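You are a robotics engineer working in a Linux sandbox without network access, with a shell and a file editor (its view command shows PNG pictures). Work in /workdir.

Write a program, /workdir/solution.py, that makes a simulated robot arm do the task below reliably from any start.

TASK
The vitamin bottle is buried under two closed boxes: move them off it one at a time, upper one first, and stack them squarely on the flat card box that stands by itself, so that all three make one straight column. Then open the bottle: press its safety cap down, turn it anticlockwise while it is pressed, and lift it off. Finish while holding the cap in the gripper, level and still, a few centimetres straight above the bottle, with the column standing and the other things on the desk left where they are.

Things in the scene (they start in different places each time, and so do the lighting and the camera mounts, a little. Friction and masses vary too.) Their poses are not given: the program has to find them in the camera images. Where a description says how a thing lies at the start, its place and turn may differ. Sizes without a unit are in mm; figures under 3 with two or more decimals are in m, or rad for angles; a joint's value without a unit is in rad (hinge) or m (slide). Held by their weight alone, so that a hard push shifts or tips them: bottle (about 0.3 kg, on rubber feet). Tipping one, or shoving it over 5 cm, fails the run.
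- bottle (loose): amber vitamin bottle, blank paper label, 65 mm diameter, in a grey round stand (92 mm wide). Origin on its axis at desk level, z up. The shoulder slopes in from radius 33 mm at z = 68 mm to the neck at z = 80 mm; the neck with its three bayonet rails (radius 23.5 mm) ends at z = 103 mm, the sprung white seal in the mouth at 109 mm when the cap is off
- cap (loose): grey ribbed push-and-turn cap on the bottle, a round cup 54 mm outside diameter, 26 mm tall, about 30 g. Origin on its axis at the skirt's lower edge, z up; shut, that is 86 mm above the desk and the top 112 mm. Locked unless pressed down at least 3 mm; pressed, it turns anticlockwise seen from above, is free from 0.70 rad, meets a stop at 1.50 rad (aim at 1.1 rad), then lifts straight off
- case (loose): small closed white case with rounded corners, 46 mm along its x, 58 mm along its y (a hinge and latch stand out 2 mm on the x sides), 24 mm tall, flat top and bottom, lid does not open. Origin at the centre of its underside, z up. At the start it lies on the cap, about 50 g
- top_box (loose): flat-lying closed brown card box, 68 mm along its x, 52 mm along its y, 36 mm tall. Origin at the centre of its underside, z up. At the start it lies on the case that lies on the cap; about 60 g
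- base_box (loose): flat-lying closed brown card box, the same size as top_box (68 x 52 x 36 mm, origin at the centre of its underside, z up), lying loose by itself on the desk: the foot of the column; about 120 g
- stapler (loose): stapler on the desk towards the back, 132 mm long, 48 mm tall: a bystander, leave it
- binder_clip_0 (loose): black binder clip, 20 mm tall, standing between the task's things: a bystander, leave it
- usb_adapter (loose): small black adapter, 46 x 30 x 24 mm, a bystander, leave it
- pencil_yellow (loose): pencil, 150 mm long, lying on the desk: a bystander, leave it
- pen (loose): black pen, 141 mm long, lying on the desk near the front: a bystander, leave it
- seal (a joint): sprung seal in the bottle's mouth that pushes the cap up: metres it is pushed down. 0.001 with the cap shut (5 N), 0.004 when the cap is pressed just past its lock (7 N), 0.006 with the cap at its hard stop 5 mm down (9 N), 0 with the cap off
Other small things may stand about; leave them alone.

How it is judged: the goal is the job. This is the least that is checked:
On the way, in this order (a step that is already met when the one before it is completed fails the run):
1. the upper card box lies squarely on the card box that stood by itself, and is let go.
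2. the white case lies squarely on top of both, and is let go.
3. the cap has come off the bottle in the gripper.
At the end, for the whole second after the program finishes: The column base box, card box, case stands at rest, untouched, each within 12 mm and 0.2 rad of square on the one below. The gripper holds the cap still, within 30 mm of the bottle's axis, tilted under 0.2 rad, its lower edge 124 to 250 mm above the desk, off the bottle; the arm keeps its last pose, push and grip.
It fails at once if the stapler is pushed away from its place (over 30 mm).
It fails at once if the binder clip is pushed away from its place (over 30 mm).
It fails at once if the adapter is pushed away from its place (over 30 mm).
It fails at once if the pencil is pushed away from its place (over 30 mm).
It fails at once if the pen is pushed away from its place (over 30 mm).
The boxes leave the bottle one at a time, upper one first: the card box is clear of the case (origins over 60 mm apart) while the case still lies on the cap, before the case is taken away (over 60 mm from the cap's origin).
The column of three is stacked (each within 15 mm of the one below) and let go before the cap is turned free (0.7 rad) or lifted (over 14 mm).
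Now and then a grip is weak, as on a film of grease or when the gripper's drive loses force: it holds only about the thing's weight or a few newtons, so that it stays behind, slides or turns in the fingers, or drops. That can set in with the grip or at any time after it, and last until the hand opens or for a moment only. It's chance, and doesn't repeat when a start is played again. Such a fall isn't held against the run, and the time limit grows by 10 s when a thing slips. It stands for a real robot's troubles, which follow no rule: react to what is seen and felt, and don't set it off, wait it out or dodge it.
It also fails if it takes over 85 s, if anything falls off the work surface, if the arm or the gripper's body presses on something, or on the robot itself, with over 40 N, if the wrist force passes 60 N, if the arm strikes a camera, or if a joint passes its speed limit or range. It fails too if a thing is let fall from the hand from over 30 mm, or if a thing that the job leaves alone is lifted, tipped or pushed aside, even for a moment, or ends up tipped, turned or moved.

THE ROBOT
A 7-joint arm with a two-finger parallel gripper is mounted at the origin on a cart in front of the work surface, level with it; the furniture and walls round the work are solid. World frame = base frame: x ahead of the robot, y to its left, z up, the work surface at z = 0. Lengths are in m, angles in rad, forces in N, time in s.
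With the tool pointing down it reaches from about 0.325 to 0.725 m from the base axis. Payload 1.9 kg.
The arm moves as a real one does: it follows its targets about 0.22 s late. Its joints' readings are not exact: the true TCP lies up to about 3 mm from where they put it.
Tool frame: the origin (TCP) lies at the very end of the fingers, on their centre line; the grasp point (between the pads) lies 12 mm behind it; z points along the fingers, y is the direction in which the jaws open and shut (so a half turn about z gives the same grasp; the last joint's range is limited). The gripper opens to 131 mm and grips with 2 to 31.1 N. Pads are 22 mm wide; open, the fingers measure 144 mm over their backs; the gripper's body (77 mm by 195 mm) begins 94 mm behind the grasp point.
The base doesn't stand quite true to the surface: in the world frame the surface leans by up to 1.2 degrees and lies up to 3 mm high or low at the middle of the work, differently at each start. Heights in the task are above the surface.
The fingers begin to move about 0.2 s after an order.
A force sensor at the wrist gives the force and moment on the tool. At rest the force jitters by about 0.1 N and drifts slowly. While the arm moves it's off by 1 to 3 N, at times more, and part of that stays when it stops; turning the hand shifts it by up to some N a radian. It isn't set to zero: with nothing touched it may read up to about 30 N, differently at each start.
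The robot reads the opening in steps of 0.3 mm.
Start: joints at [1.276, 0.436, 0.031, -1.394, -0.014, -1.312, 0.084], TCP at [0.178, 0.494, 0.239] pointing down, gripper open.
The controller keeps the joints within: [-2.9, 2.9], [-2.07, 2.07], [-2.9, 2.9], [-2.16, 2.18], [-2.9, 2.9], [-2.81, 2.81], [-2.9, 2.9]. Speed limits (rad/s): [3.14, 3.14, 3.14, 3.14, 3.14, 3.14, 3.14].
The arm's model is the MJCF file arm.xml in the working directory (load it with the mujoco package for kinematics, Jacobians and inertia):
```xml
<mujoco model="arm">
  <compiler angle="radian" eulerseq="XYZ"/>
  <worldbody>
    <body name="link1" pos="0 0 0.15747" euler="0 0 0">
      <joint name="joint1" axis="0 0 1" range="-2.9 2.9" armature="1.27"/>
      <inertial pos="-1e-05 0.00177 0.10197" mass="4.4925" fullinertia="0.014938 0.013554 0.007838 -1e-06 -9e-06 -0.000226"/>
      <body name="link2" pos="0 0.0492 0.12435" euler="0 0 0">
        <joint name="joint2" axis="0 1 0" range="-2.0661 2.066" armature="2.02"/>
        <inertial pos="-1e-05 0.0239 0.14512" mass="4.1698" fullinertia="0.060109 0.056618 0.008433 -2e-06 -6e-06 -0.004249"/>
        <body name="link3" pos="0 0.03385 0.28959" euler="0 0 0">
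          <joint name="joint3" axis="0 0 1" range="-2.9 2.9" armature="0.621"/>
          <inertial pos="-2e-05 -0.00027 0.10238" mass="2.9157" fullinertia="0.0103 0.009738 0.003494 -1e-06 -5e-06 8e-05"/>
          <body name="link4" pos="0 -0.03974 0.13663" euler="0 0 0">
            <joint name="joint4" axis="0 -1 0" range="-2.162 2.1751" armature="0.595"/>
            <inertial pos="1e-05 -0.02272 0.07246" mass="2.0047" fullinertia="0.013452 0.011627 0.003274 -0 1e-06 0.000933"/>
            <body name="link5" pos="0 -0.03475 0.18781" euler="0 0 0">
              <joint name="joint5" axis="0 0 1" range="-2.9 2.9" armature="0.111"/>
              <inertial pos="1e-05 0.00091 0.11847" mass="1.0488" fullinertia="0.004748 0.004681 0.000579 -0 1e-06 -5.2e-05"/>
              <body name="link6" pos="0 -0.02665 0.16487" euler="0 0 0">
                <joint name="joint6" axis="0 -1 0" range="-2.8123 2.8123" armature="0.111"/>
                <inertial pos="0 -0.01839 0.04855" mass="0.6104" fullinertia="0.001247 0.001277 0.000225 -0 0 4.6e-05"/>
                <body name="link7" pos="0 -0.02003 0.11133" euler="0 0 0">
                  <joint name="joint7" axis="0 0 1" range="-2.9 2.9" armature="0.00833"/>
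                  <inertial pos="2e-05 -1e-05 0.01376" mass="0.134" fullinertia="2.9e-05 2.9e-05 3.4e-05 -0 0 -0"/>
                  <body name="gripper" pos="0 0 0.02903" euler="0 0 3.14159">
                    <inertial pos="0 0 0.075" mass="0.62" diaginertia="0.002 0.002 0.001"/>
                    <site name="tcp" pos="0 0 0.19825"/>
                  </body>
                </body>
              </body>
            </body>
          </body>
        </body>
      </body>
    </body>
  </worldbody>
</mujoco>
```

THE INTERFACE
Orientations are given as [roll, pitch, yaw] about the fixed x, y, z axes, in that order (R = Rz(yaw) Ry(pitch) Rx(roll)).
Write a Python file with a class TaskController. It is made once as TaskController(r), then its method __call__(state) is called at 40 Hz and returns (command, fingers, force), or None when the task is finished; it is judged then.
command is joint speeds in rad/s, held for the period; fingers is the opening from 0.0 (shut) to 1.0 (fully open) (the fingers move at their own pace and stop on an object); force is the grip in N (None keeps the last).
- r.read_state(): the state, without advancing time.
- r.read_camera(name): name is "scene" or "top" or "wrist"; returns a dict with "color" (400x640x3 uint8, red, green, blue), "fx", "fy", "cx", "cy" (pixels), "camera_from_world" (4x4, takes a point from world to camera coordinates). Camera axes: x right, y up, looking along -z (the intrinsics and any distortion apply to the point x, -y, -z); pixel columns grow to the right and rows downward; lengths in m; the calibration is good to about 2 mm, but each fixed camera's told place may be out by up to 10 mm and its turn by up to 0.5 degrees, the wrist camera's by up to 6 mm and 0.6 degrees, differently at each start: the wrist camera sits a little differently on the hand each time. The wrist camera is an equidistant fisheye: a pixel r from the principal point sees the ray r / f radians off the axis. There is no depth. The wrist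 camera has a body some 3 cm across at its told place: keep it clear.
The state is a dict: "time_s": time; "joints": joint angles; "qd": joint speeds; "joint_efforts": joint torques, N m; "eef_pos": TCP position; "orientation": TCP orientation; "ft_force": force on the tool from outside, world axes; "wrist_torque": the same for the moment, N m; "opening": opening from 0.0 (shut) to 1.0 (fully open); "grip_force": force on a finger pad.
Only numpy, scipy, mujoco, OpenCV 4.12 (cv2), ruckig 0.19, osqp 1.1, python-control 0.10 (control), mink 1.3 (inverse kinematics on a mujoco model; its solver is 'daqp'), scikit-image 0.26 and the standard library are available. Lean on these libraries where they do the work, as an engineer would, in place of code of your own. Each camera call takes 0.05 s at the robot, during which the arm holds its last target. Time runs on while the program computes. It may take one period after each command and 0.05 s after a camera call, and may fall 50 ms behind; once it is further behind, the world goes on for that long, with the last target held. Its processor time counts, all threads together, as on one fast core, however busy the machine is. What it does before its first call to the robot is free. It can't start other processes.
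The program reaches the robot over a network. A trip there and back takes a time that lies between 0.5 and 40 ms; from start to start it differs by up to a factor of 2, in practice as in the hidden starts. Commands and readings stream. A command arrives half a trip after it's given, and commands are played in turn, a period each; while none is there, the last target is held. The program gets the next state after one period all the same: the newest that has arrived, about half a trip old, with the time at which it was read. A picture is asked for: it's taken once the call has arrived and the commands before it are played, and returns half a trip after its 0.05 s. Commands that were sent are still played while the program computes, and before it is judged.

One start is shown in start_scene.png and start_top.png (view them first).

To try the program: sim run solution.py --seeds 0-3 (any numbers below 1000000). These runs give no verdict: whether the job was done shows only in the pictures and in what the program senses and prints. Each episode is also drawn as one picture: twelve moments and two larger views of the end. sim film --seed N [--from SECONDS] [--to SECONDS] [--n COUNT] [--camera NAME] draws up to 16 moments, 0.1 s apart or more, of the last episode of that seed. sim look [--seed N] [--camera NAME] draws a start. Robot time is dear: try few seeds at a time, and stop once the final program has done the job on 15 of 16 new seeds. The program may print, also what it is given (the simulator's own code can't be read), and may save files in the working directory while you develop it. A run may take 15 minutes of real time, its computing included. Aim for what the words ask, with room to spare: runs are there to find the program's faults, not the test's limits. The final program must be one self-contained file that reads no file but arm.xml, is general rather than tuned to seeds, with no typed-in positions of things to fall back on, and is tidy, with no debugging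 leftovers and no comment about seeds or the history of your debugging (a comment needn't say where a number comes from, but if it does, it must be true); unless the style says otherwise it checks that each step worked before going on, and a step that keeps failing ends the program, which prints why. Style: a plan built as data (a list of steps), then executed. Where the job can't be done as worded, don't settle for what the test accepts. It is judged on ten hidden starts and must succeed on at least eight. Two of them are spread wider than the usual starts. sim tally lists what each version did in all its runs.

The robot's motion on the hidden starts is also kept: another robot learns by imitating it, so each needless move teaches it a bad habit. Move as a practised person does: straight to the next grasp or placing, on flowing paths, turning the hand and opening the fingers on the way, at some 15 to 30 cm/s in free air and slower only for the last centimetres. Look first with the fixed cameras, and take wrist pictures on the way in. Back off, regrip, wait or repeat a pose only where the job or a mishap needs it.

View /workdir/start_scene.png

View /workdir/start_top.png

```bash
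cd /workdir; ls -la; sim --help; sim run --help; sim look --help; sim film --help; nproc; python -V
```

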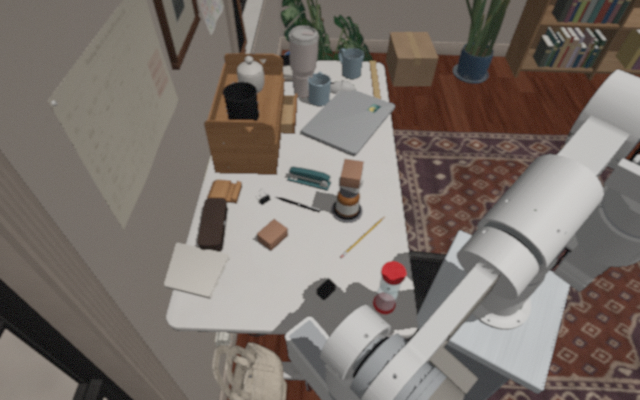

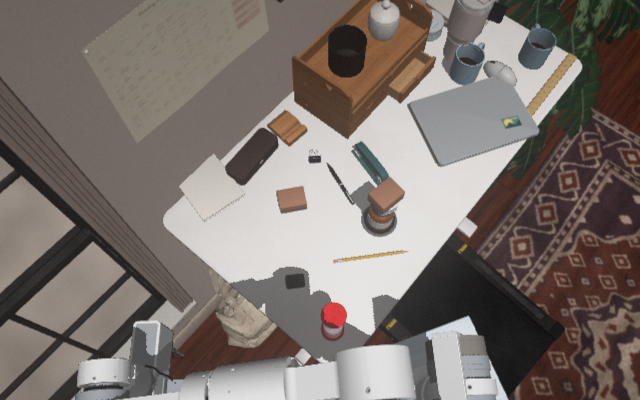

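```text
total 776
drwxr-xr-x  3 agent agent   4096 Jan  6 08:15 .
drwxr-xr-x 23 root  root    4096 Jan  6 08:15 ..
-rw-r--r--  1 agent agent   2415 Jan  1  1970 arm.xml
drwxr-xr-x  2 agent agent   4096 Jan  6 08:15 pics
-rw-r--r--  1 agent agent 375399 Jan  1  1970 start_scene.png
-rw-r--r--  1 agent agent 400943 Jan  1  1970 start_top.png
usage: sim [-h] {run,look,film,tally} ...

positional arguments:
  {run,look,film,tally}

options:
  -h, --help            show this help message and exit
usage: sim run [-h] [--seeds SEEDS] [--film] program

positional arguments:
  program

options:
  -h, --help     show this help message and exit
  --seeds SEEDS
  --film
usage: sim look [-h] [--seed SEED] [--camera CAMERA]

options:
  -h, --help       show this help message and exit
  --seed SEED
  --camera CAMERA
usage: sim film [-h] [--seed SEED] [--from START] [--to STOP] [--n N]
                [--camera CAMERA]

options:
  -h, --help       show this help message and exit
  --seed SEED
  --from START
  --to STOP
  --n N
  --camera CAMERA
4
Python 3.13.15
```

```bash
cd /workdir; for s in 0 1 2 3; do for c in top scene wrist; do sim look --seed $s --camera $c; done; done; ls pics; sim tally
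```

```text
picture: /workdir/pics/look_1.png
picture: /workdir/pics/look_2.png
picture: /workdir/pics/look_3.png
picture: /workdir/pics/look_4.png
picture: /workdir/pics/look_5.png
picture: /workdir/pics/look_6.png
picture: /workdir/pics/look_7.png
picture: /workdir/pics/look_8.png
picture: /workdir/pics/look_9.png
picture: /workdir/pics/look_10.png
picture: /workdir/pics/look_11.png
picture: /workdir/pics/look_12.png
look_1.png
look_10.png
look_11.png
look_12.png
look_2.png
look_3.png
look_4.png
look_5.png
look_6.png
look_7.png
look_8.png
look_9.png
no runs yet
```

```bash
cd /workdir; python -c "
import cv2,numpy as np
im=[cv2.imread(f'pics/look_{i}.png') for i in range(1,13)]
print([i.shape for i in im])
cv2.imwrite('m.png',np.vstack([np.hstack(im[3*k:3*k+3]) for k in range(4)]))"
```

View /workdir/m.png

```text
[(400, 640, 3), (400, 640, 3), (400, 640, 3), (400, 640, 3), (400, 640, 3), (400, 640, 3), (400, 640, 3), (400, 640, 3), (400, 640, 3), (400, 640, 3), (400, 640, 3), (400, 640, 3)]
```

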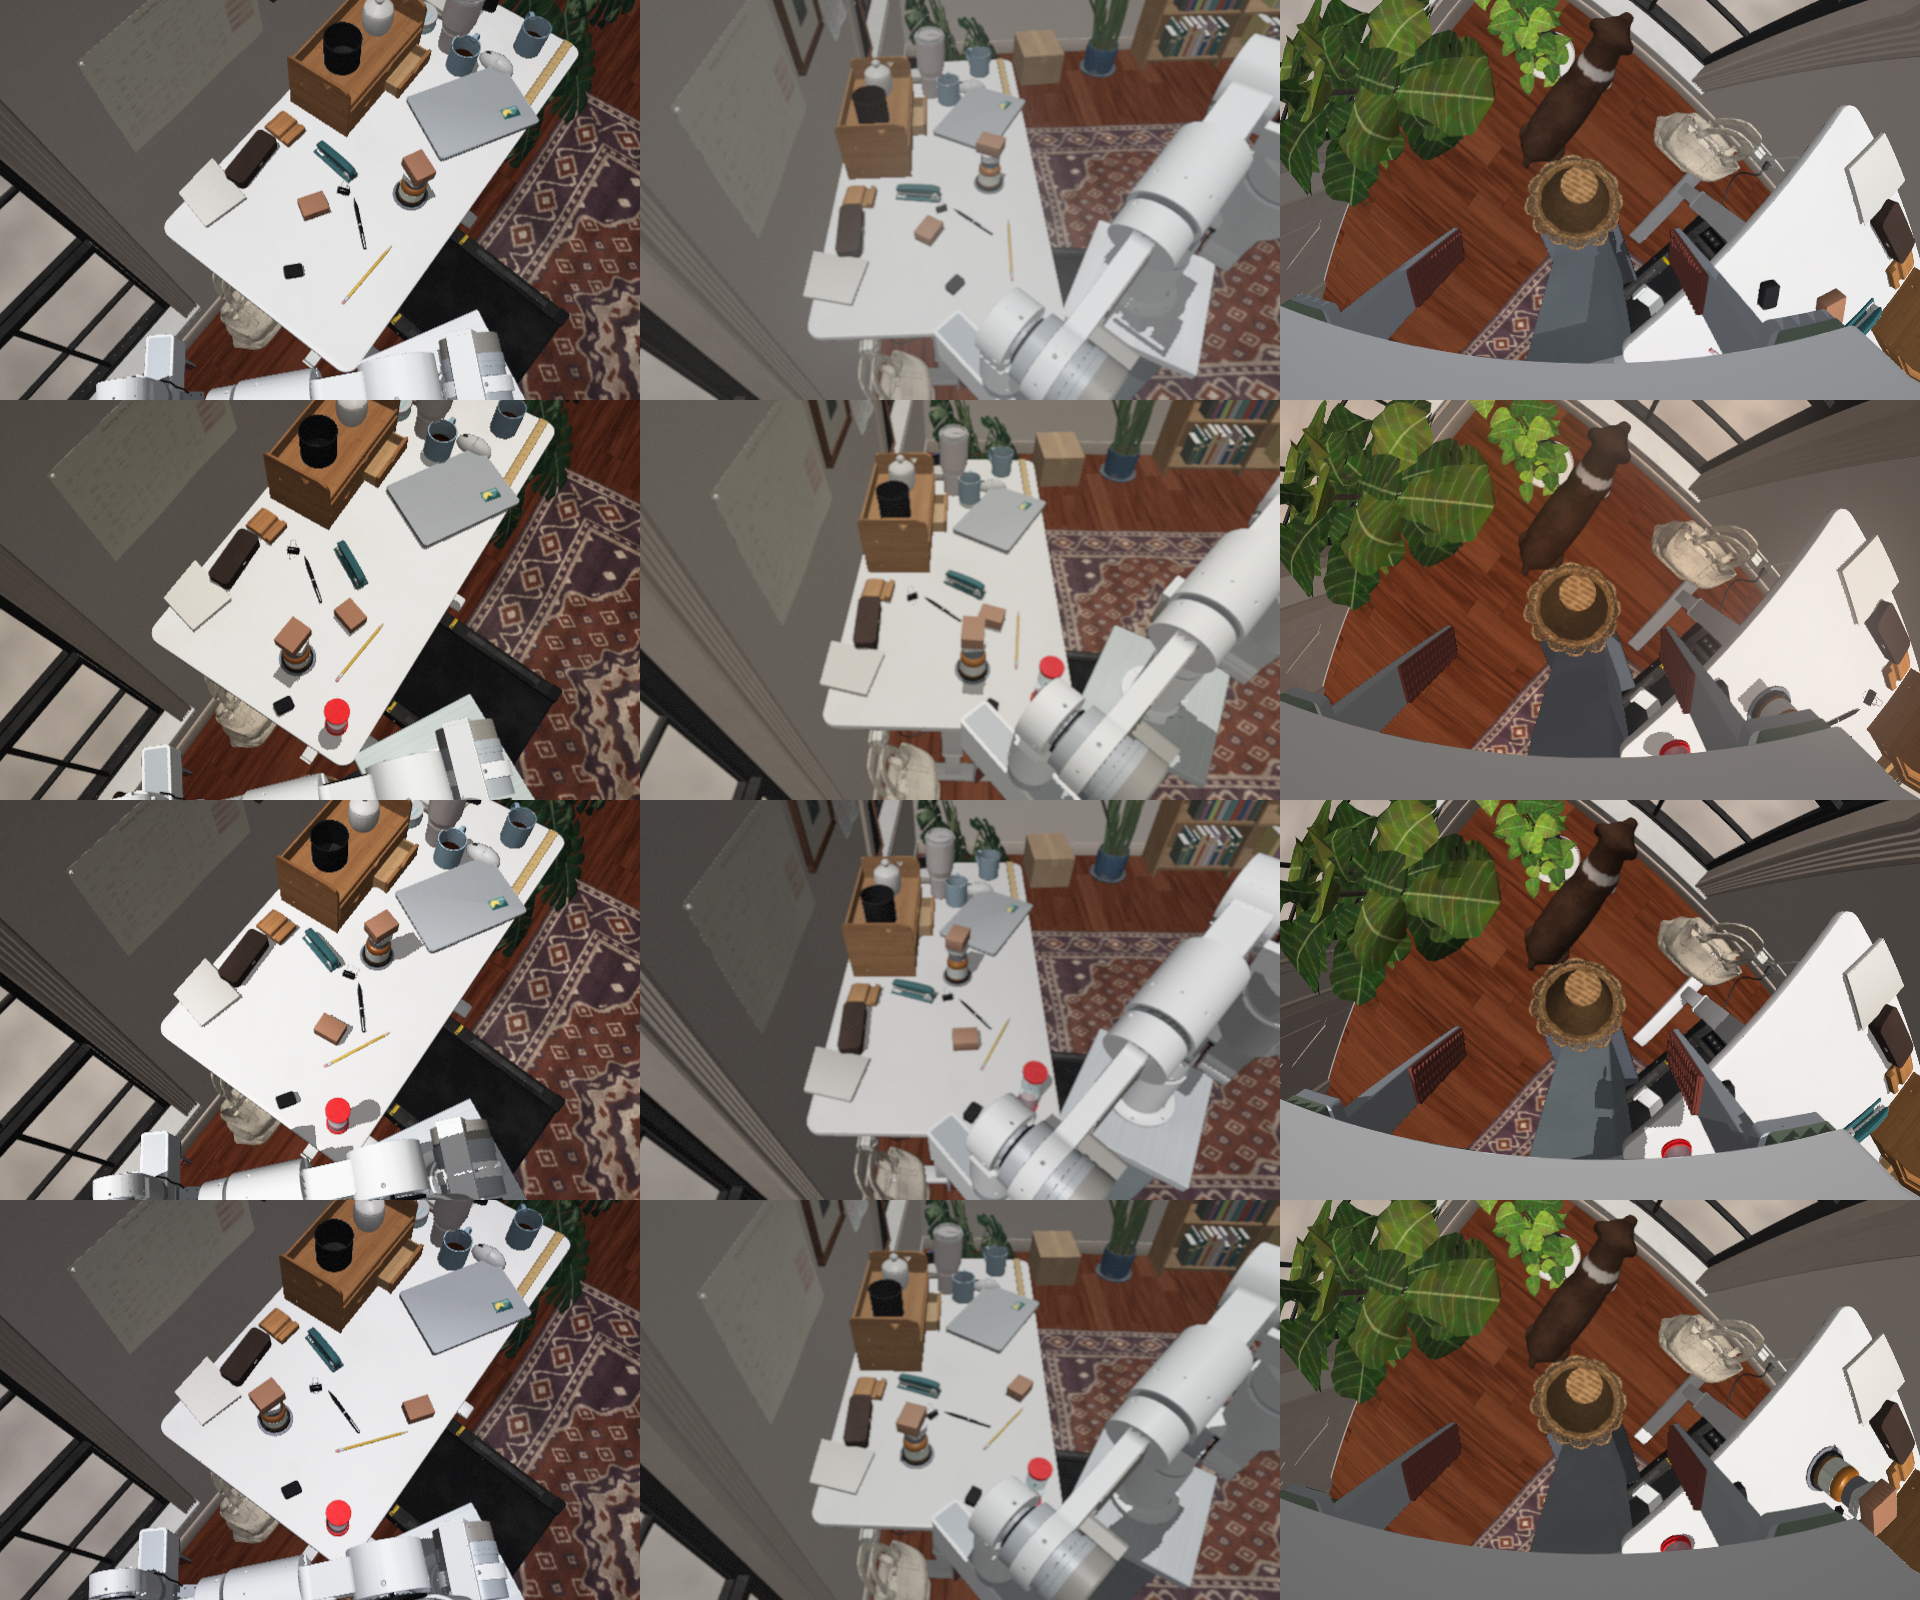

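```bash
cd /workdir; mkdir -p data dev; cat > dev/snap.py <<'E'
import pickle, os, glob, numpy as np
class TaskController:
    def __init__(s, r):
        d={'state':r.read_state()}
        for c in ('top','scene','wrist'): d[c]=r.read_camera(c)
        n=len(glob.glob('data/snap_*.pkl'))
        tag=abs(hash(d['top']['color'].tobytes()[:5000]))%10**6
        pickle.dump(d,open(f'data/snap_{tag}.pkl','wb'))
        np.set_printoptions(precision=4,suppress=True)
        print(tag, os.getcwd())
        print(d['state'])
        for c in ('top','scene','wrist'):
            print(c,{k:v for k,v in d[c].items() if k not in('color','camera_from_world')}); print(np.linalg.inv(d[c]['camera_from_world']))
    def __call__(s, st): return None
E
time sim run dev/snap.py --seeds 0-1; ls data pics; sim tally
```

```text
seed 0: ran (1.5 s)
  peaks (forces smoothed over 0.04 s; joint_speed as a share of its limit): {'wrist_N': 0.17, 'joint_speed': 0.0}
  printed:
    127858 /workdir
    {'time_s': 0.0, 'joints': array([ 1.2757,  0.4449,  0.0328, -1.4   , -0.0118, -1.3124,  0.0837]), 'qd': array([-0.0013, -0.0101, -0.0035,  0.005 , -0.0025,  0.003 ,  0.0002]), 'joint_efforts': array([ -0.0839, -24.5579,  -1.6747,   8.7505,  -0.6463,  -0.0178,
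             0.0472]), 'eef_pos': array([0.1764, 0.4912, 0.2314]), 'orientation': array([-3.1401,  0.0156,  1.2249]), 'ft_force': array([  4.5784,   8.653 , -14.4845]), 'wrist_torque': array([ 0.2191, -0.2748, -0.0975]), 'grip_force': 0.0, 'opening': 0.9994436823654932}
    top {'fx': 551.8055383645145, 'fy': 551.8055383645145, 'cx': 327.6823704075262, 'cy': 200.11399711454436}
    [[-0.3939  0.8446 -0.3627  0.0333]
     [-0.9191 -0.3649  0.1484  0.2699]
     [-0.007   0.3918  0.92    1.3181]
     [ 0.      0.      0.      1.    ]]
    scene {'fx': 420.3635968844598, 'fy': 420.3635968844598, 'cx': 317.02446866238984, 'cy': 203.59413718336486}
    [[-0.8826  0.3492 -0.3149  0.1346]
     [-0.4698 -0.6842  0.5579  0.6465]
     [-0.0206  0.6403  0.7679  0.9299]
     [ 0.      0.      0.      1.    ]]
    wrist {'fx': 309.70691628693146, 'fy': 309.70691628693146, 'cx': 319.0885804012855, 'cy': 198.39026911754942}
    [[ 0.9404  0.3296  0.0833  0.2232]
     [-0.34    0.9124  0.2279  0.5483]
     [-0.0009 -0.2427  0.9701  0.4083]
     [ 0.      0.      0.      1.    ]]
seed 1: ran (1.48 s)
  peaks (forces smoothed over 0.04 s; joint_speed as a share of its limit): {'wrist_N': 0.06, 'joint_speed': 0.0}
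  printed:
    749911 /workdir
    {'time_s': 0.0, 'joints': array([ 1.276 ,  0.4357,  0.0329, -1.3938, -0.0117, -1.3125,  0.0837]), 'qd': array([-0.0025, -0.0002, -0.0001,  0.0013, -0.0003,  0.0007,  0.0004]), 'joint_efforts': array([ -0.459 , -25.5873,  -1.7028,   9.8456,  -0.6319,   0.0672,
             0.0463]), 'eef_pos': array([0.177 , 0.4942, 0.2383]), 'orientation': array([-3.1391,  0.0004,  1.2251]), 'ft_force': array([ 1.2481, -8.3538, -3.7378]), 'wrist_torque': array([-0.0886,  0.0191, -0.0948]), 'grip_force': 0.0, 'opening': 0.9994436823654932}
    top {'fx': 551.8055383645145, 'fy': 551.8055383645145, 'cx': 327.6823704075262, 'cy': 200.11399711454436}
    [[-0.4513  0.8306 -0.3264  0.0493]
     [-0.8924 -0.4213  0.1617  0.2768]
     [-0.0032  0.3642  0.9313  1.3125]
     [ 0.      0.      0.      1.    ]]
    scene {'fx': 420.3635968844598, 'fy': 420.3635968844598, 'cx': 317.02446866238984, 'cy': 203.59413718336486}
    [[-0.8522  0.4061 -0.3298  0.1675]
     [-0.5231 -0.6499  0.5514  0.6774]
     [ 0.0096  0.6424  0.7663  0.9242]
     [ 0.      0.      0.      1.    ]]
    wrist {'fx': 309.70691628693146, 'fy': 309.70691628693146, 'cx': 319.0885804012855, 'cy': 198.39026911754942}
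    [[ 0.9405  0.3305  0.0792  0.2231]
     [-0.3399  0.9159  0.2135  0.5486]
     [-0.0019 -0.2277  0.9737  0.4163]
     [ 0.      0.      0.      1.    ]]
2 run
data:
snap_127858.pkl
snap_749911.pkl

pics:
look_1.png
look_10.png
look_11.png
look_12.png
look_2.png
look_3.png
look_4.png
look_5.png
look_6.png
look_7.png
look_8.png
look_9.png
version 1, dev/snap.py: 2 runs, on seeds 0-1; peak wrist force 0 N, highest fall 0 mm, largest shift of a thing to be left alone 0 mm
The program as it stands hasn't run.

real	0m12.821s
user	0m0.096s
sys	0m0.020s
```

```bash
cd /workdir; rm data/*; cat > dev/snap.py <<'E'
import pickle, time, numpy as np
class TaskController:
    def __init__(s, r):
        d={'state':r.read_state()}
        for c in ('top','scene','wrist'): d[c]=r.read_camera(c)
        tag=int(d['top']['color'].astype(np.int64).sum()%10**6)
        pickle.dump(d,open(f'data/snap_{tag}.pkl','wb'))
        print('TAG',tag)
    def __call__(s, st): return None
E
sim run dev/snap.py --seeds 0-11 > snap.log; python - <<'E'
import re,os
t=open('snap.log').read()
for s,g in re.findall(r'seed (\d+):.*?TAG (\d+)',t,re.S): os.rename(f'data/snap_{g}.pkl',f'data/s{s}.pkl')
E
cat > dev/ortho.py <<'E'
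import pickle,cv2,numpy as np
def ortho(c,z=0,res=0.002):
    xs=np.arange(0.95,0.15,-res); ys=np.arange(0.5,-0.5,-res)
    X,Y=np.meshgrid(xs,ys,indexing='ij')
    P=np.stack([X,Y,0*X+z,0*X+1],-1)@c['camera_from_world'].T
    u=c['cx']+c['fx']*P[...,0]/-P[...,2]; v=c['cy']+c['fy']*P[...,1]/P[...,2]
    im=cv2.remap(c['color'],u.astype('f'),v.astype('f'),cv2.INTER_CUBIC)[...,::-1].copy()
    for k in range(25,400,50): im[k,::4]=(255,0,0)
    for k in range(0,500,50): im[::4,k]=(255,0,0)
    return im
ims=[ortho(pickle.load(open(f'data/s{s}.pkl','rb'))['top']) for s in range(12)]
cv2.imwrite('m.png',np.vstack([np.hstack(ims[4*k:4*k+4]) for k in range(3)]))
ims=[]
for s in range(4):
  d=pickle.load(open(f'data/s{s}.pkl','rb'))
  ims.append(np.hstack([cv2.resize(d[c]['color'][110:290,200:460,::-1],None,fx=3.5,fy=3.5,interpolation=cv2.INTER_CUBIC) for c in('top','scene')]))
cv2.imwrite('m2.png',np.vstack(ims[:3]))
E
python dev/ortho.py
```

View /workdir/m.png

View /workdir/m2.png

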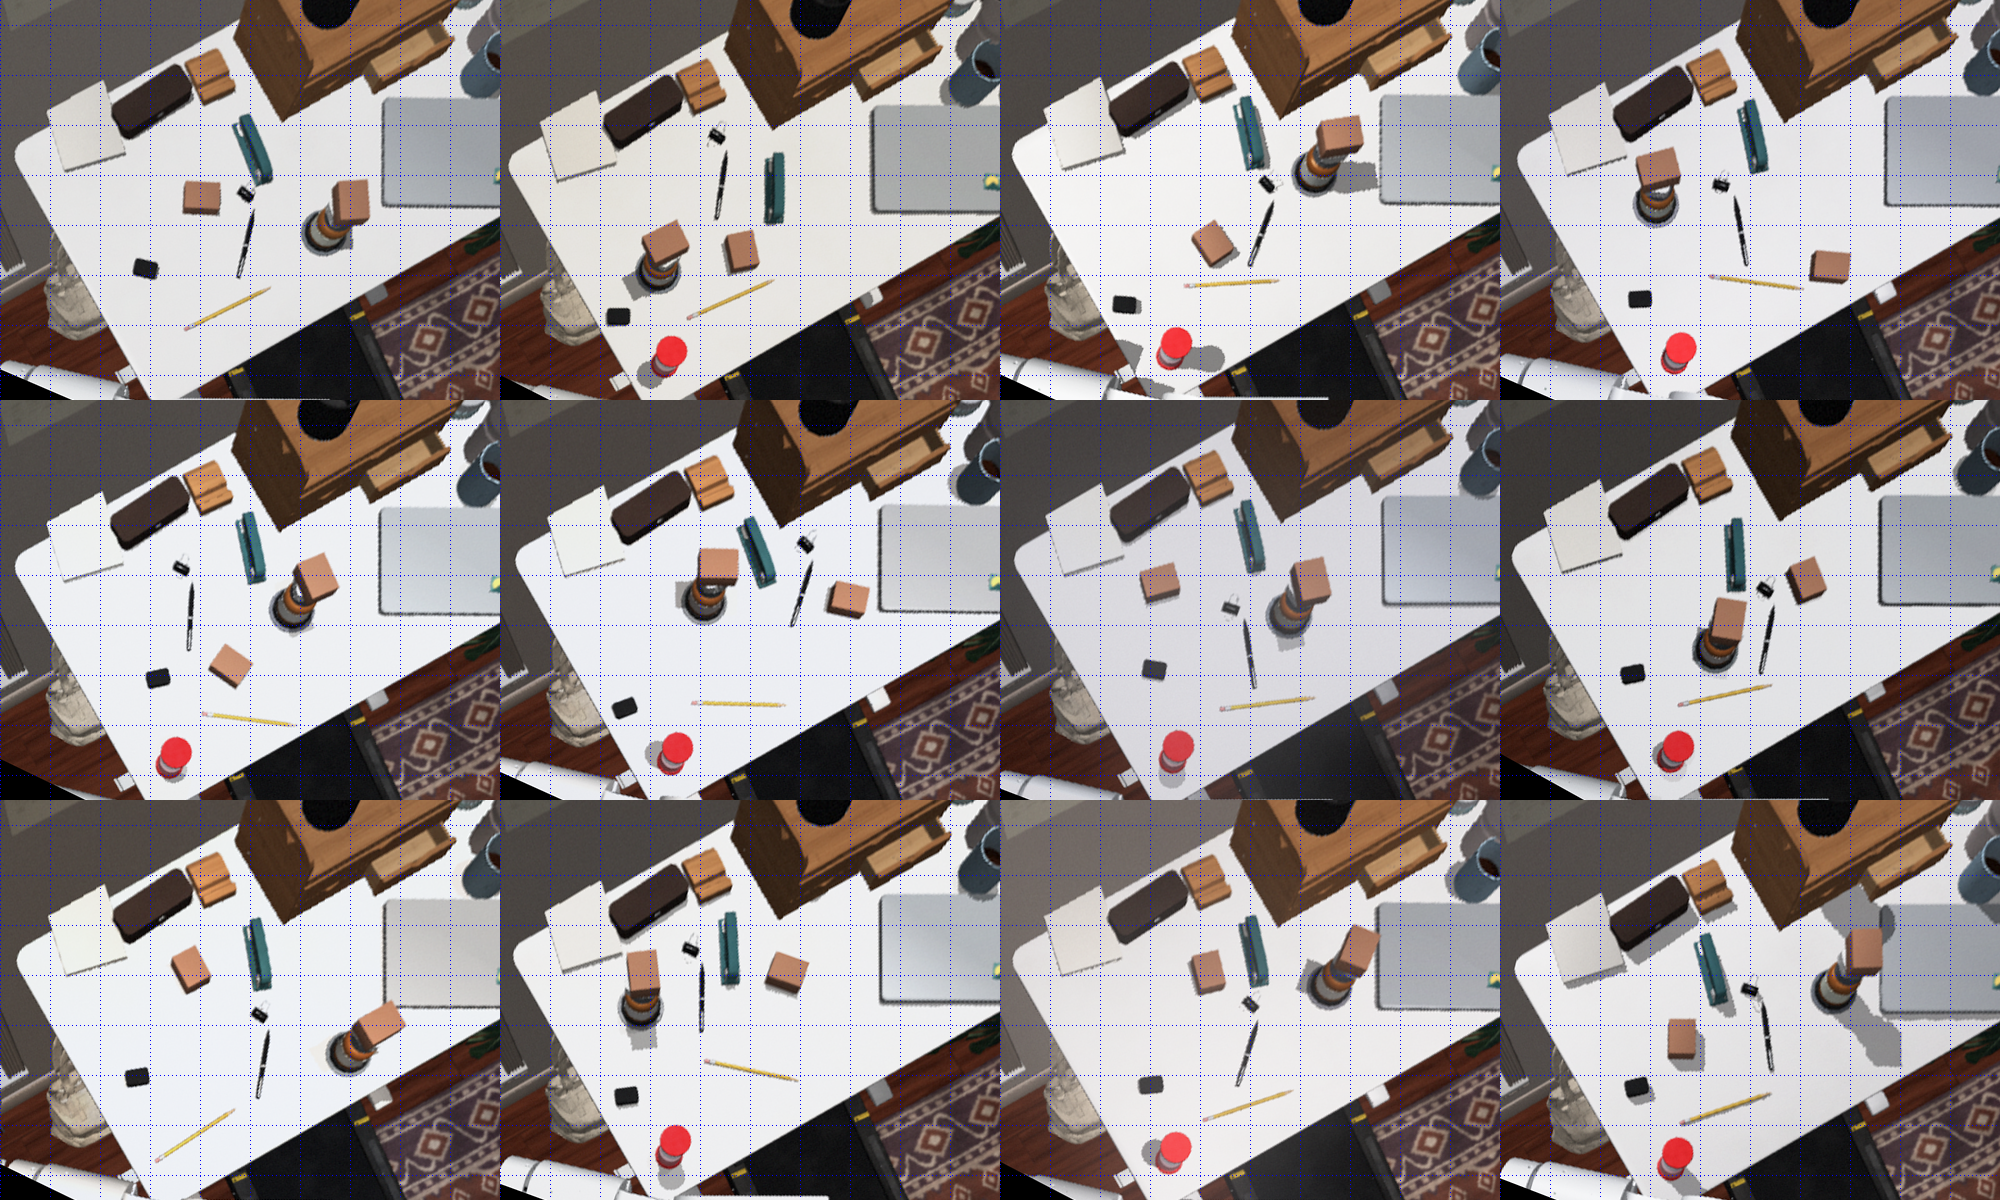

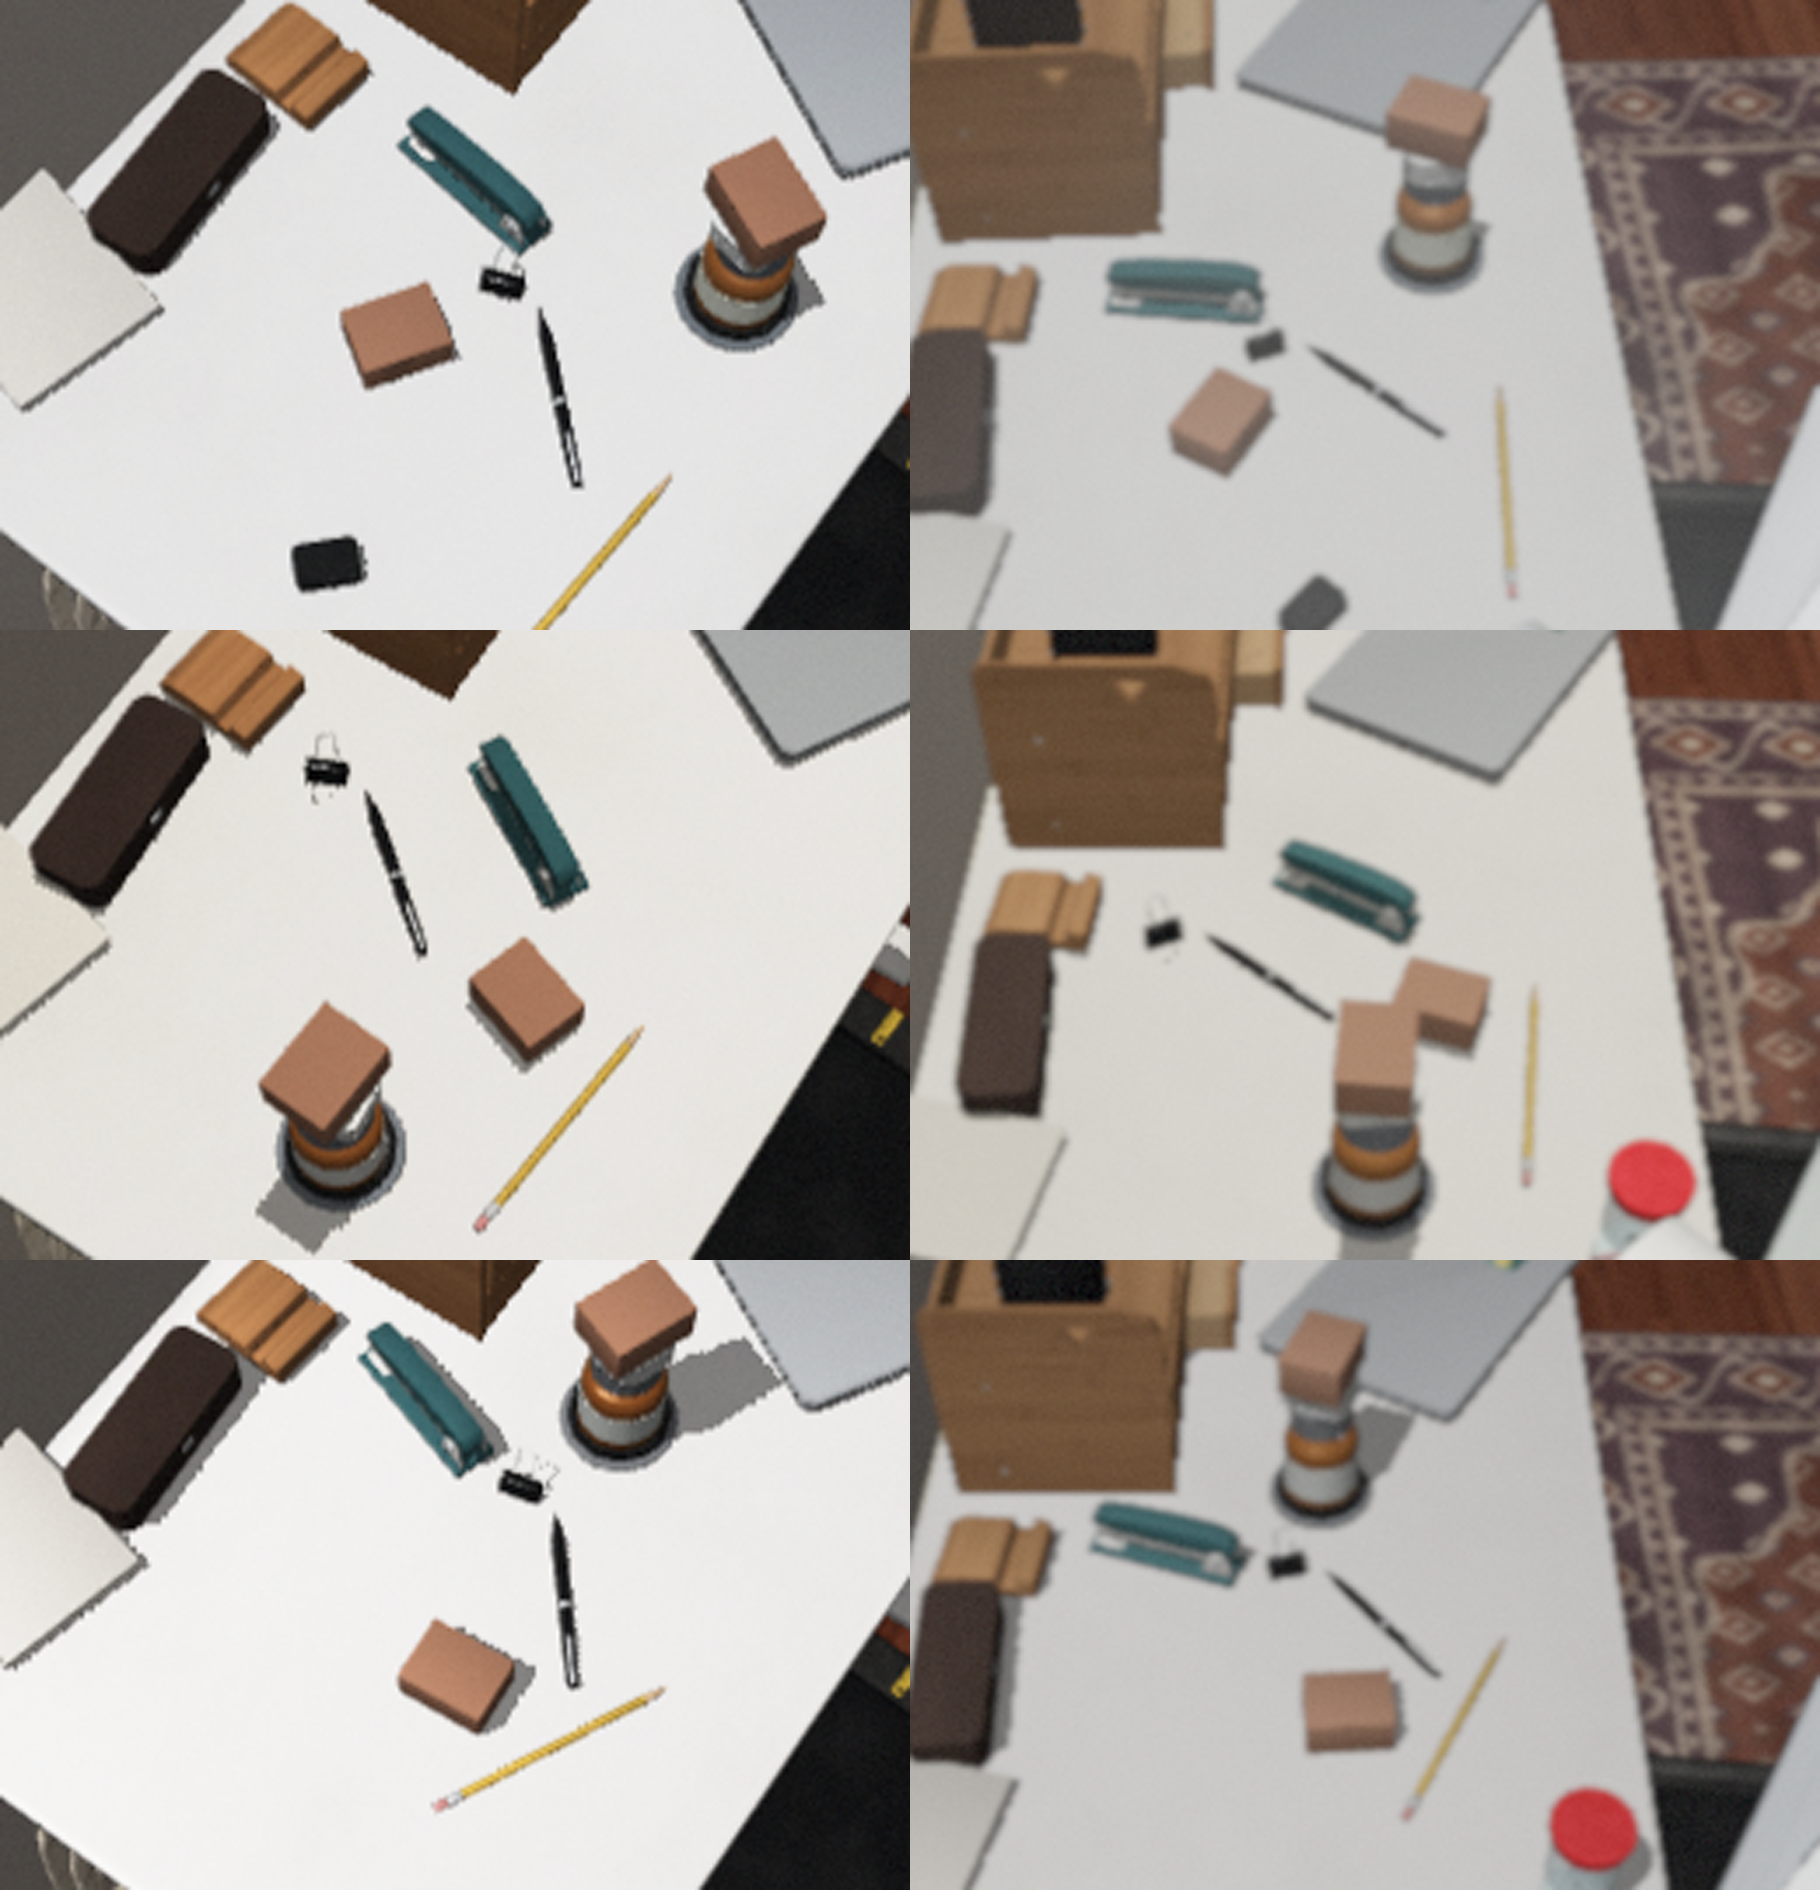

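```bash
cd /workdir; cat > dev/col.py <<'E'
import pickle,cv2,numpy as np
ims=[]
for s in range(12):
  d=pickle.load(open(f'data/s{s}.pkl','rb'))
  row=[]
  for c in('top','scene'):
    im=d[c]['color'].astype('f')
    crop=im[130:300,220:420].reshape(-1,3); w=np.median(crop,0)
    im=im/w
    r,g,b=im.transpose(2,0,1)
    hue=(g-b)/np.maximum(r-b,1e-3); sat=(r-b)/np.maximum(r,1e-3)
    v=np.stack([np.clip(hue*2,0,1)*(sat>.15),np.clip(sat,0,1),r.clip(0,1)],-1)
    m=(hue>.15)&(hue<.42)&(sat>.2)&(sat<.62)&(r>.2)
    o=d[c]['color'][...,::-1].copy(); o[m]=(0,255,0)
    row.append(o[100:330,170:470])
    mm=cv2.erode(m.astype('u1'),np.ones((7,7),'u1'))>0; mm[:120]=0; mm[300:]=0; mm[:,:240]=0; mm[:,440:]=0
    print(s,c,w,np.percentile(hue[mm],[10,50,90]).round(2),np.percentile(sat[mm],[10,50,90]).round(2),np.percentile(r[mm],[10,50,90]).round(2))
  ims.append(np.hstack(row))
cv2.imwrite('m.png',np.vstack([np.hstack(ims[3*k:3*k+3]) for k in range(4)]))
E
python dev/col.py
```

View /workdir/m.png

```text
0 top [228. 228. 228.] [0.32 0.34 0.36] [0.42 0.43 0.44] [0.68 0.72 0.74]
0 scene [203. 202. 201.] [0.24 0.32 0.38] [0.24 0.28 0.5 ] [0.45 0.63 0.83]
1 top [230. 228. 223.] [0.33 0.34 0.36] [0.43 0.44 0.45] [0.73 0.74 0.75]
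1 scene [213. 210. 204.] [0.36 0.37 0.39] [0.32 0.33 0.36] [0.5  0.81 0.82]
2 top [239. 238. 237.] [0.32 0.35 0.36] [0.42 0.43 0.44] [0.49 0.76 0.79]
2 scene [196. 194. 192.] [0.24 0.36 0.38] [0.3  0.34 0.38] [0.53 0.72 0.82]
3 top [232. 231. 233.] [0.32 0.34 0.35] [0.42 0.43 0.43] [0.71 0.72 0.74]
3 scene [200. 200. 198.] [0.25 0.36 0.38] [0.31 0.33 0.37] [0.51 0.81 0.82]
4 top [238. 240. 242.] [0.27 0.35 0.37] [0.31 0.43 0.44] [0.26 0.84 0.87]
4 scene [215. 215. 216.] [0.23 0.34 0.39] [0.27 0.3  0.51] [0.43 0.64 0.87]
5 top [236. 238. 242.] [0.28 0.35 0.37] [0.35 0.45 0.46] [0.26 0.85 0.87]
5 scene [215. 216. 219.] [0.38 0.39 0.41] [0.35 0.35 0.38] [0.72 0.86 0.87]
6 top [217. 216. 221.] [0.32 0.34 0.35] [0.36 0.37 0.38] [0.78 0.8  0.81]
6 scene [217. 214. 215.] [0.22 0.33 0.38] [0.26 0.28 0.48] [0.44 0.63 0.85]
7 top [225. 226. 227.] [0.32 0.34 0.36] [0.43 0.44 0.45] [0.71 0.72 0.74]
7 scene [212. 211. 208.] [0.21 0.27 0.37] [0.29 0.39 0.51] [0.43 0.47 0.83]
8 top [238. 241. 244.] [0.28 0.35 0.36] [0.37 0.47 0.48] [0.26 0.85 0.88]
8 scene [212. 215. 210.] [0.2  0.27 0.34] [0.3  0.34 0.48] [0.43 0.52 0.86]
9 top [239. 239. 240.] [0.31 0.35 0.37] [0.35 0.44 0.45] [0.26 0.78 0.79]
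9 scene [212. 211. 210.] [0.23 0.35 0.38] [0.3  0.33 0.43] [0.49 0.66 0.83]
10 top [234. 232. 232.] [0.31 0.33 0.34] [0.37 0.41 0.43] [0.71 0.74 0.76]
10 scene [209. 206. 202.] [0.22 0.27 0.37] [0.26 0.42 0.48] [0.45 0.49 0.82]
11 top [226. 224. 226.] [0.32 0.34 0.36] [0.43 0.43 0.44] [0.63 0.71 0.75]
11 scene [185. 182. 181.] [0.28 0.37 0.39] [0.33 0.34 0.36] [0.58 0.8  0.84]
```

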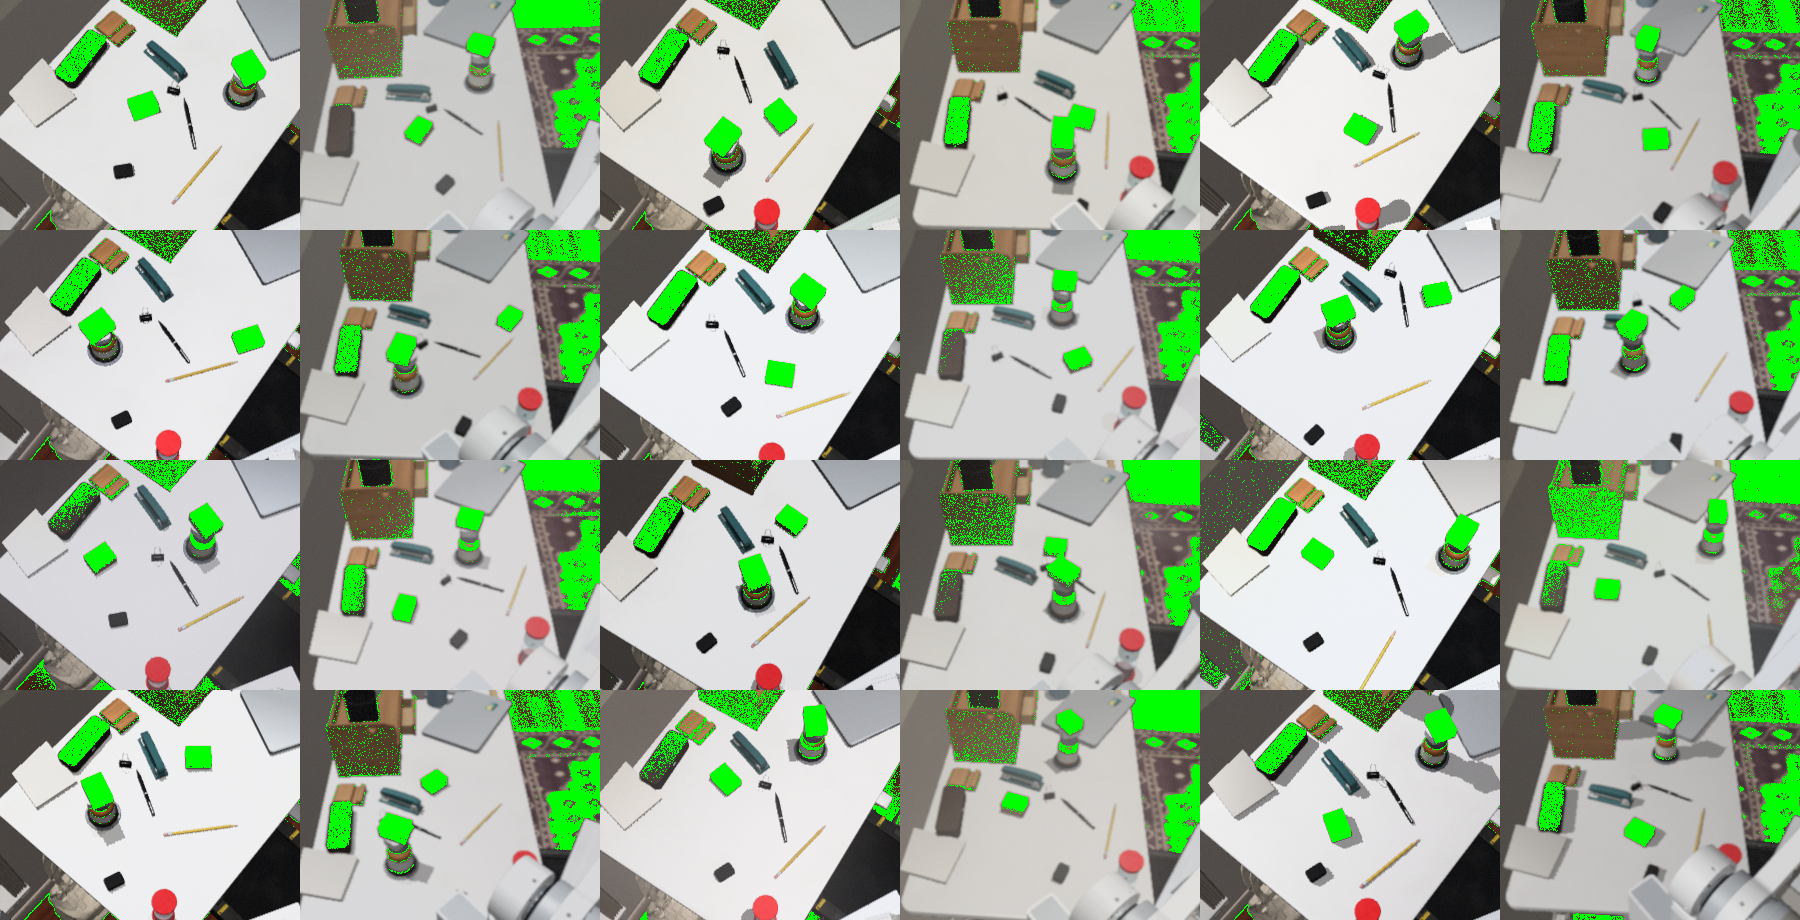

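```bash
cd /workdir; cat > dev/coarse.py <<'E'
import cv2,numpy as np
def ray(c,uv):
    T=np.linalg.inv(c['camera_from_world']); d=np.c_[(uv[:,0]-c['cx'])/c['fx'],-(uv[:,1]-c['cy'])/c['fy'],-np.ones(len(uv))]
    return T[:3,3],d@T[:3,:3].T
def onplane(c,uv,z):
    o,d=ray(c,uv); return o+d*((z-o[2])/d[:,2])[:,None]
def cands(c,z):
    im=cv2.GaussianBlur(c['color'],(3,3),0).astype('f'); im/=np.median(im[130:300,220:420].reshape(-1,3),0)
    r,g,b=im.transpose(2,0,1); hue=(g-b)/np.maximum(r-b,1e-3); sat=(r-b)/np.maximum(r,1e-3)
    m=((hue>.2)&(hue<.44)&(sat>.18)&(sat<.55)&(r>.64)).astype('u1')
    m=cv2.morphologyEx(m,cv2.MORPH_OPEN,np.ones((5,5),'u1'))
    out=[]
    for k in cv2.findContours(m,cv2.RETR_EXTERNAL,cv2.CHAIN_APPROX_NONE)[0]:
        if cv2.contourArea(k)<150: continue
        p=onplane(c,k[:,0].astype(float),z)[:,:2]
        (x,y),(w,h),a=cv2.minAreaRect((p*1000).astype('f'))
        if w<h: w,h,a=h,w,a+90
        if .3<np.hypot(x,y)/1000<.76: out.append((x/1000,y/1000,np.radians(a),w,h))
    return out
def coarse(top,scene):
    res=[]
    for z in (.036,.172):
        best=min(((np.hypot(a[0]-b[0],a[1]-b[1]),a,b) for a in cands(top,z) for b in cands(scene,z)),default=None)
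        res.append(best)
    return res
if __name__=='__main__':
    import pickle
    for s in range(12):
        d=pickle.load(open(f'data/s{s}.pkl','rb'))
        for r in coarse(d['top'],d['scene']): print(s,np.round(r[0],3),np.round(r[1],3),np.round(r[2],3))
E
python dev/coarse.py
python - <<'E'
import pickle,numpy as np,mujoco
np.set_printoptions(precision=4,suppress=True)
m=mujoco.MjModel.from_xml_path('arm.xml');d=mujoco.MjData(m)
for s in range(12):
    D=pickle.load(open(f'data/s{s}.pkl','rb')); d.qpos[:]=D['state']['joints']; mujoco.mj_kinematics(m,d)
    T=np.eye(4);T[:3,:3]=d.site_xmat[0].reshape(3,3);T[:3,3]=d.site_xpos[0]
    M=np.linalg.inv(T)@np.linalg.inv(D['wrist']['camera_from_world'])
    print(D['state']['joints'],D['state']['eef_pos']-T[:3,3],M[:3,3],M[:3,2])
E
```

```text
0 0.018 [ 0.548  0.101  1.538 68.939 49.666] [ 0.53   0.106  1.516 68.315 50.156]
0 0.018 [ 4.8500e-01 -1.4600e-01  6.0000e-02  6.6085e+01  5.0091e+01] [ 0.468 -0.139  0.126 66.563 53.323]
1 0.045 [4.4300e-01 2.0000e-02 2.0500e-01 6.5168e+01 4.9245e+01] [4.66000e-01 5.90000e-02 1.41300e+00 1.49793e+02 8.32480e+01]
1 0.03 [ 0.415  0.183  2.032 65.384 49.583] [  0.42    0.154   1.413 126.856  70.5  ]
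2 0.028 [ 0.457  0.079  0.64  65.536 51.64 ] [ 0.437  0.098  0.542 64.852 54.002]
2 0.037 [ 0.6   -0.129  1.726 66.893 50.026] [ 0.579 -0.098  1.729 75.35  49.485]
3 0.016 [ 0.411 -0.153  1.491 65.092 49.497] [ 0.41  -0.138  1.445 65.143 49.535]
3 0.011 [ 0.539  0.193  1.829 65.973 50.325] [ 0.538  0.204  1.825 65.728 50.057]
4 0.01 [4.1300e-01 4.4000e-02 9.7200e-01 6.8147e+01 5.0319e+01] [4.2200e-01 4.1000e-02 9.7500e-01 6.7235e+01 5.1760e+01]
4 0.014 [ 0.528 -0.082  0.41  66.172 50.385] [ 0.541 -0.087  0.491 63.09  52.719]
5 0.013 [ 0.543 -0.189  1.356 65.169 49.687] [ 0.556 -0.188  1.466 70.288 50.322]
5 0.011 [ 0.545  0.086  1.557 66.08  50.596] [ 0.556  0.088  1.53  65.755 51.095]
6 0.009 [ 0.577  0.182  1.851 66.778 49.973] [ 0.583  0.188  1.862 66.749 49.936]
6 0.006 [ 0.522 -0.077  0.214 66.463 50.88 ] [ 0.527 -0.074  0.224 67.433 52.789]
7 0.024 [ 0.582 -0.107  0.372 65.631 48.895] [ 0.56  -0.096  0.522 62.311 45.567]
7 0.015 [ 0.448  0.07   2.983 65.538 49.457] [ 0.435  0.077  2.95  69.36  51.056]
8 0.008 [ 0.602  0.122  0.492 66.913 50.981] [ 0.61   0.126  0.596 66.244 52.991]
8 0.01 [ 0.442 -0.195  2.107 68.331 53.616] [ 0.453 -0.193  2.056 71.654 50.041]
9 0.018 [ 5.9700e-01 -6.6000e-02  1.2290e+00  6.8882e+01  4.7122e+01] [ 5.8100e-01 -5.7000e-02  1.2480e+00  6.4534e+01  4.7613e+01]
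9 0.017 [ 0.536  0.223  0.11  65.756 51.501] [ 0.519  0.228  0.134 67.202 49.163]
10 0.004 [ 0.597  0.087  0.238 65.45  49.033] [ 0.596  0.091  0.24  68.34  51.113]
10 0.005 [ 0.578 -0.16   2.653 60.97  50.582] [ 0.578 -0.154  2.758 67.888 51.015]
11 0.009 [ 0.466  0.141  3.133 63.664 52.788] [ 0.471  0.149  3.132 65.447 64.889]
11 0.015 [ 5.6900e-01 -1.6600e-01  5.1000e-02  6.5288e+01  5.0626e+01] [ 0.573 -0.151  1.647 81.378 66.401]
[ 1.2757  0.4449  0.0328 -1.4    -0.0118 -1.3124  0.0837] [0. 0. 0.] [ 0.0667  0.0244 -0.178 ] [ 0.2275 -0.0003 -0.9738]
[ 1.276   0.4357  0.0329 -1.3938 -0.0117 -1.3125  0.0837] [-0. -0.  0.] [ 0.0668  0.0244 -0.1781] [ 0.2273 -0.0003 -0.9738]
[ 1.2757  0.4357  0.0328 -1.3938 -0.0118 -1.3124  0.0837] [-0.  0.  0.] [ 0.0667  0.0245 -0.1781] [ 0.2273 -0.0003 -0.9738]
[ 1.2754  0.4449  0.0325 -1.3939 -0.0118 -1.3125  0.0837] [ 0.  0. -0.] [ 0.0668  0.0244 -0.1781] [ 0.2273 -0.0003 -0.9738]
[ 1.2759  0.4448  0.0329 -1.4    -0.0118 -1.3125  0.0837] [0. 0. 0.] [ 0.0667  0.0244 -0.178 ] [ 0.2276 -0.0003 -0.9738]
[ 1.2757  0.445   0.0329 -1.3939 -0.0118 -1.3124  0.0837] [0. 0. 0.] [ 0.0668  0.0245 -0.1781] [ 0.2273 -0.0003 -0.9738]
[ 1.2759  0.4357  0.0328 -1.3999 -0.0118 -1.3125  0.0837] [0. 0. 0.] [ 0.0667  0.0244 -0.1781] [ 0.2274 -0.0003 -0.9738]
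[ 1.2756  0.445   0.0327 -1.3939 -0.0118 -1.3124  0.0837] [0. 0. 0.] [ 0.0668  0.0244 -0.1781] [ 0.2273 -0.0003 -0.9738]
[ 1.2758  0.4448  0.0328 -1.4    -0.0118 -1.3125  0.0837] [-0. -0. -0.] [ 0.0667  0.0244 -0.178 ] [ 0.2276 -0.0003 -0.9738]
[ 1.2759  0.4357  0.0329 -1.3999 -0.0118 -1.3125  0.0837] [ 0.  0. -0.] [ 0.0667  0.0245 -0.1781] [ 0.2274 -0.0003 -0.9738]
[ 1.2759  0.4449  0.0329 -1.3938 -0.0117 -1.3125  0.0837] [-0.  0. -0.] [ 0.0667  0.0244 -0.1781] [ 0.2273 -0.0003 -0.9738]
[ 1.2756  0.4357  0.0326 -1.3938 -0.0118 -1.3126  0.0837] [ 0.  0. -0.] [ 0.0668  0.0244 -0.1781] [ 0.2273 -0.0003 -0.9738]
```

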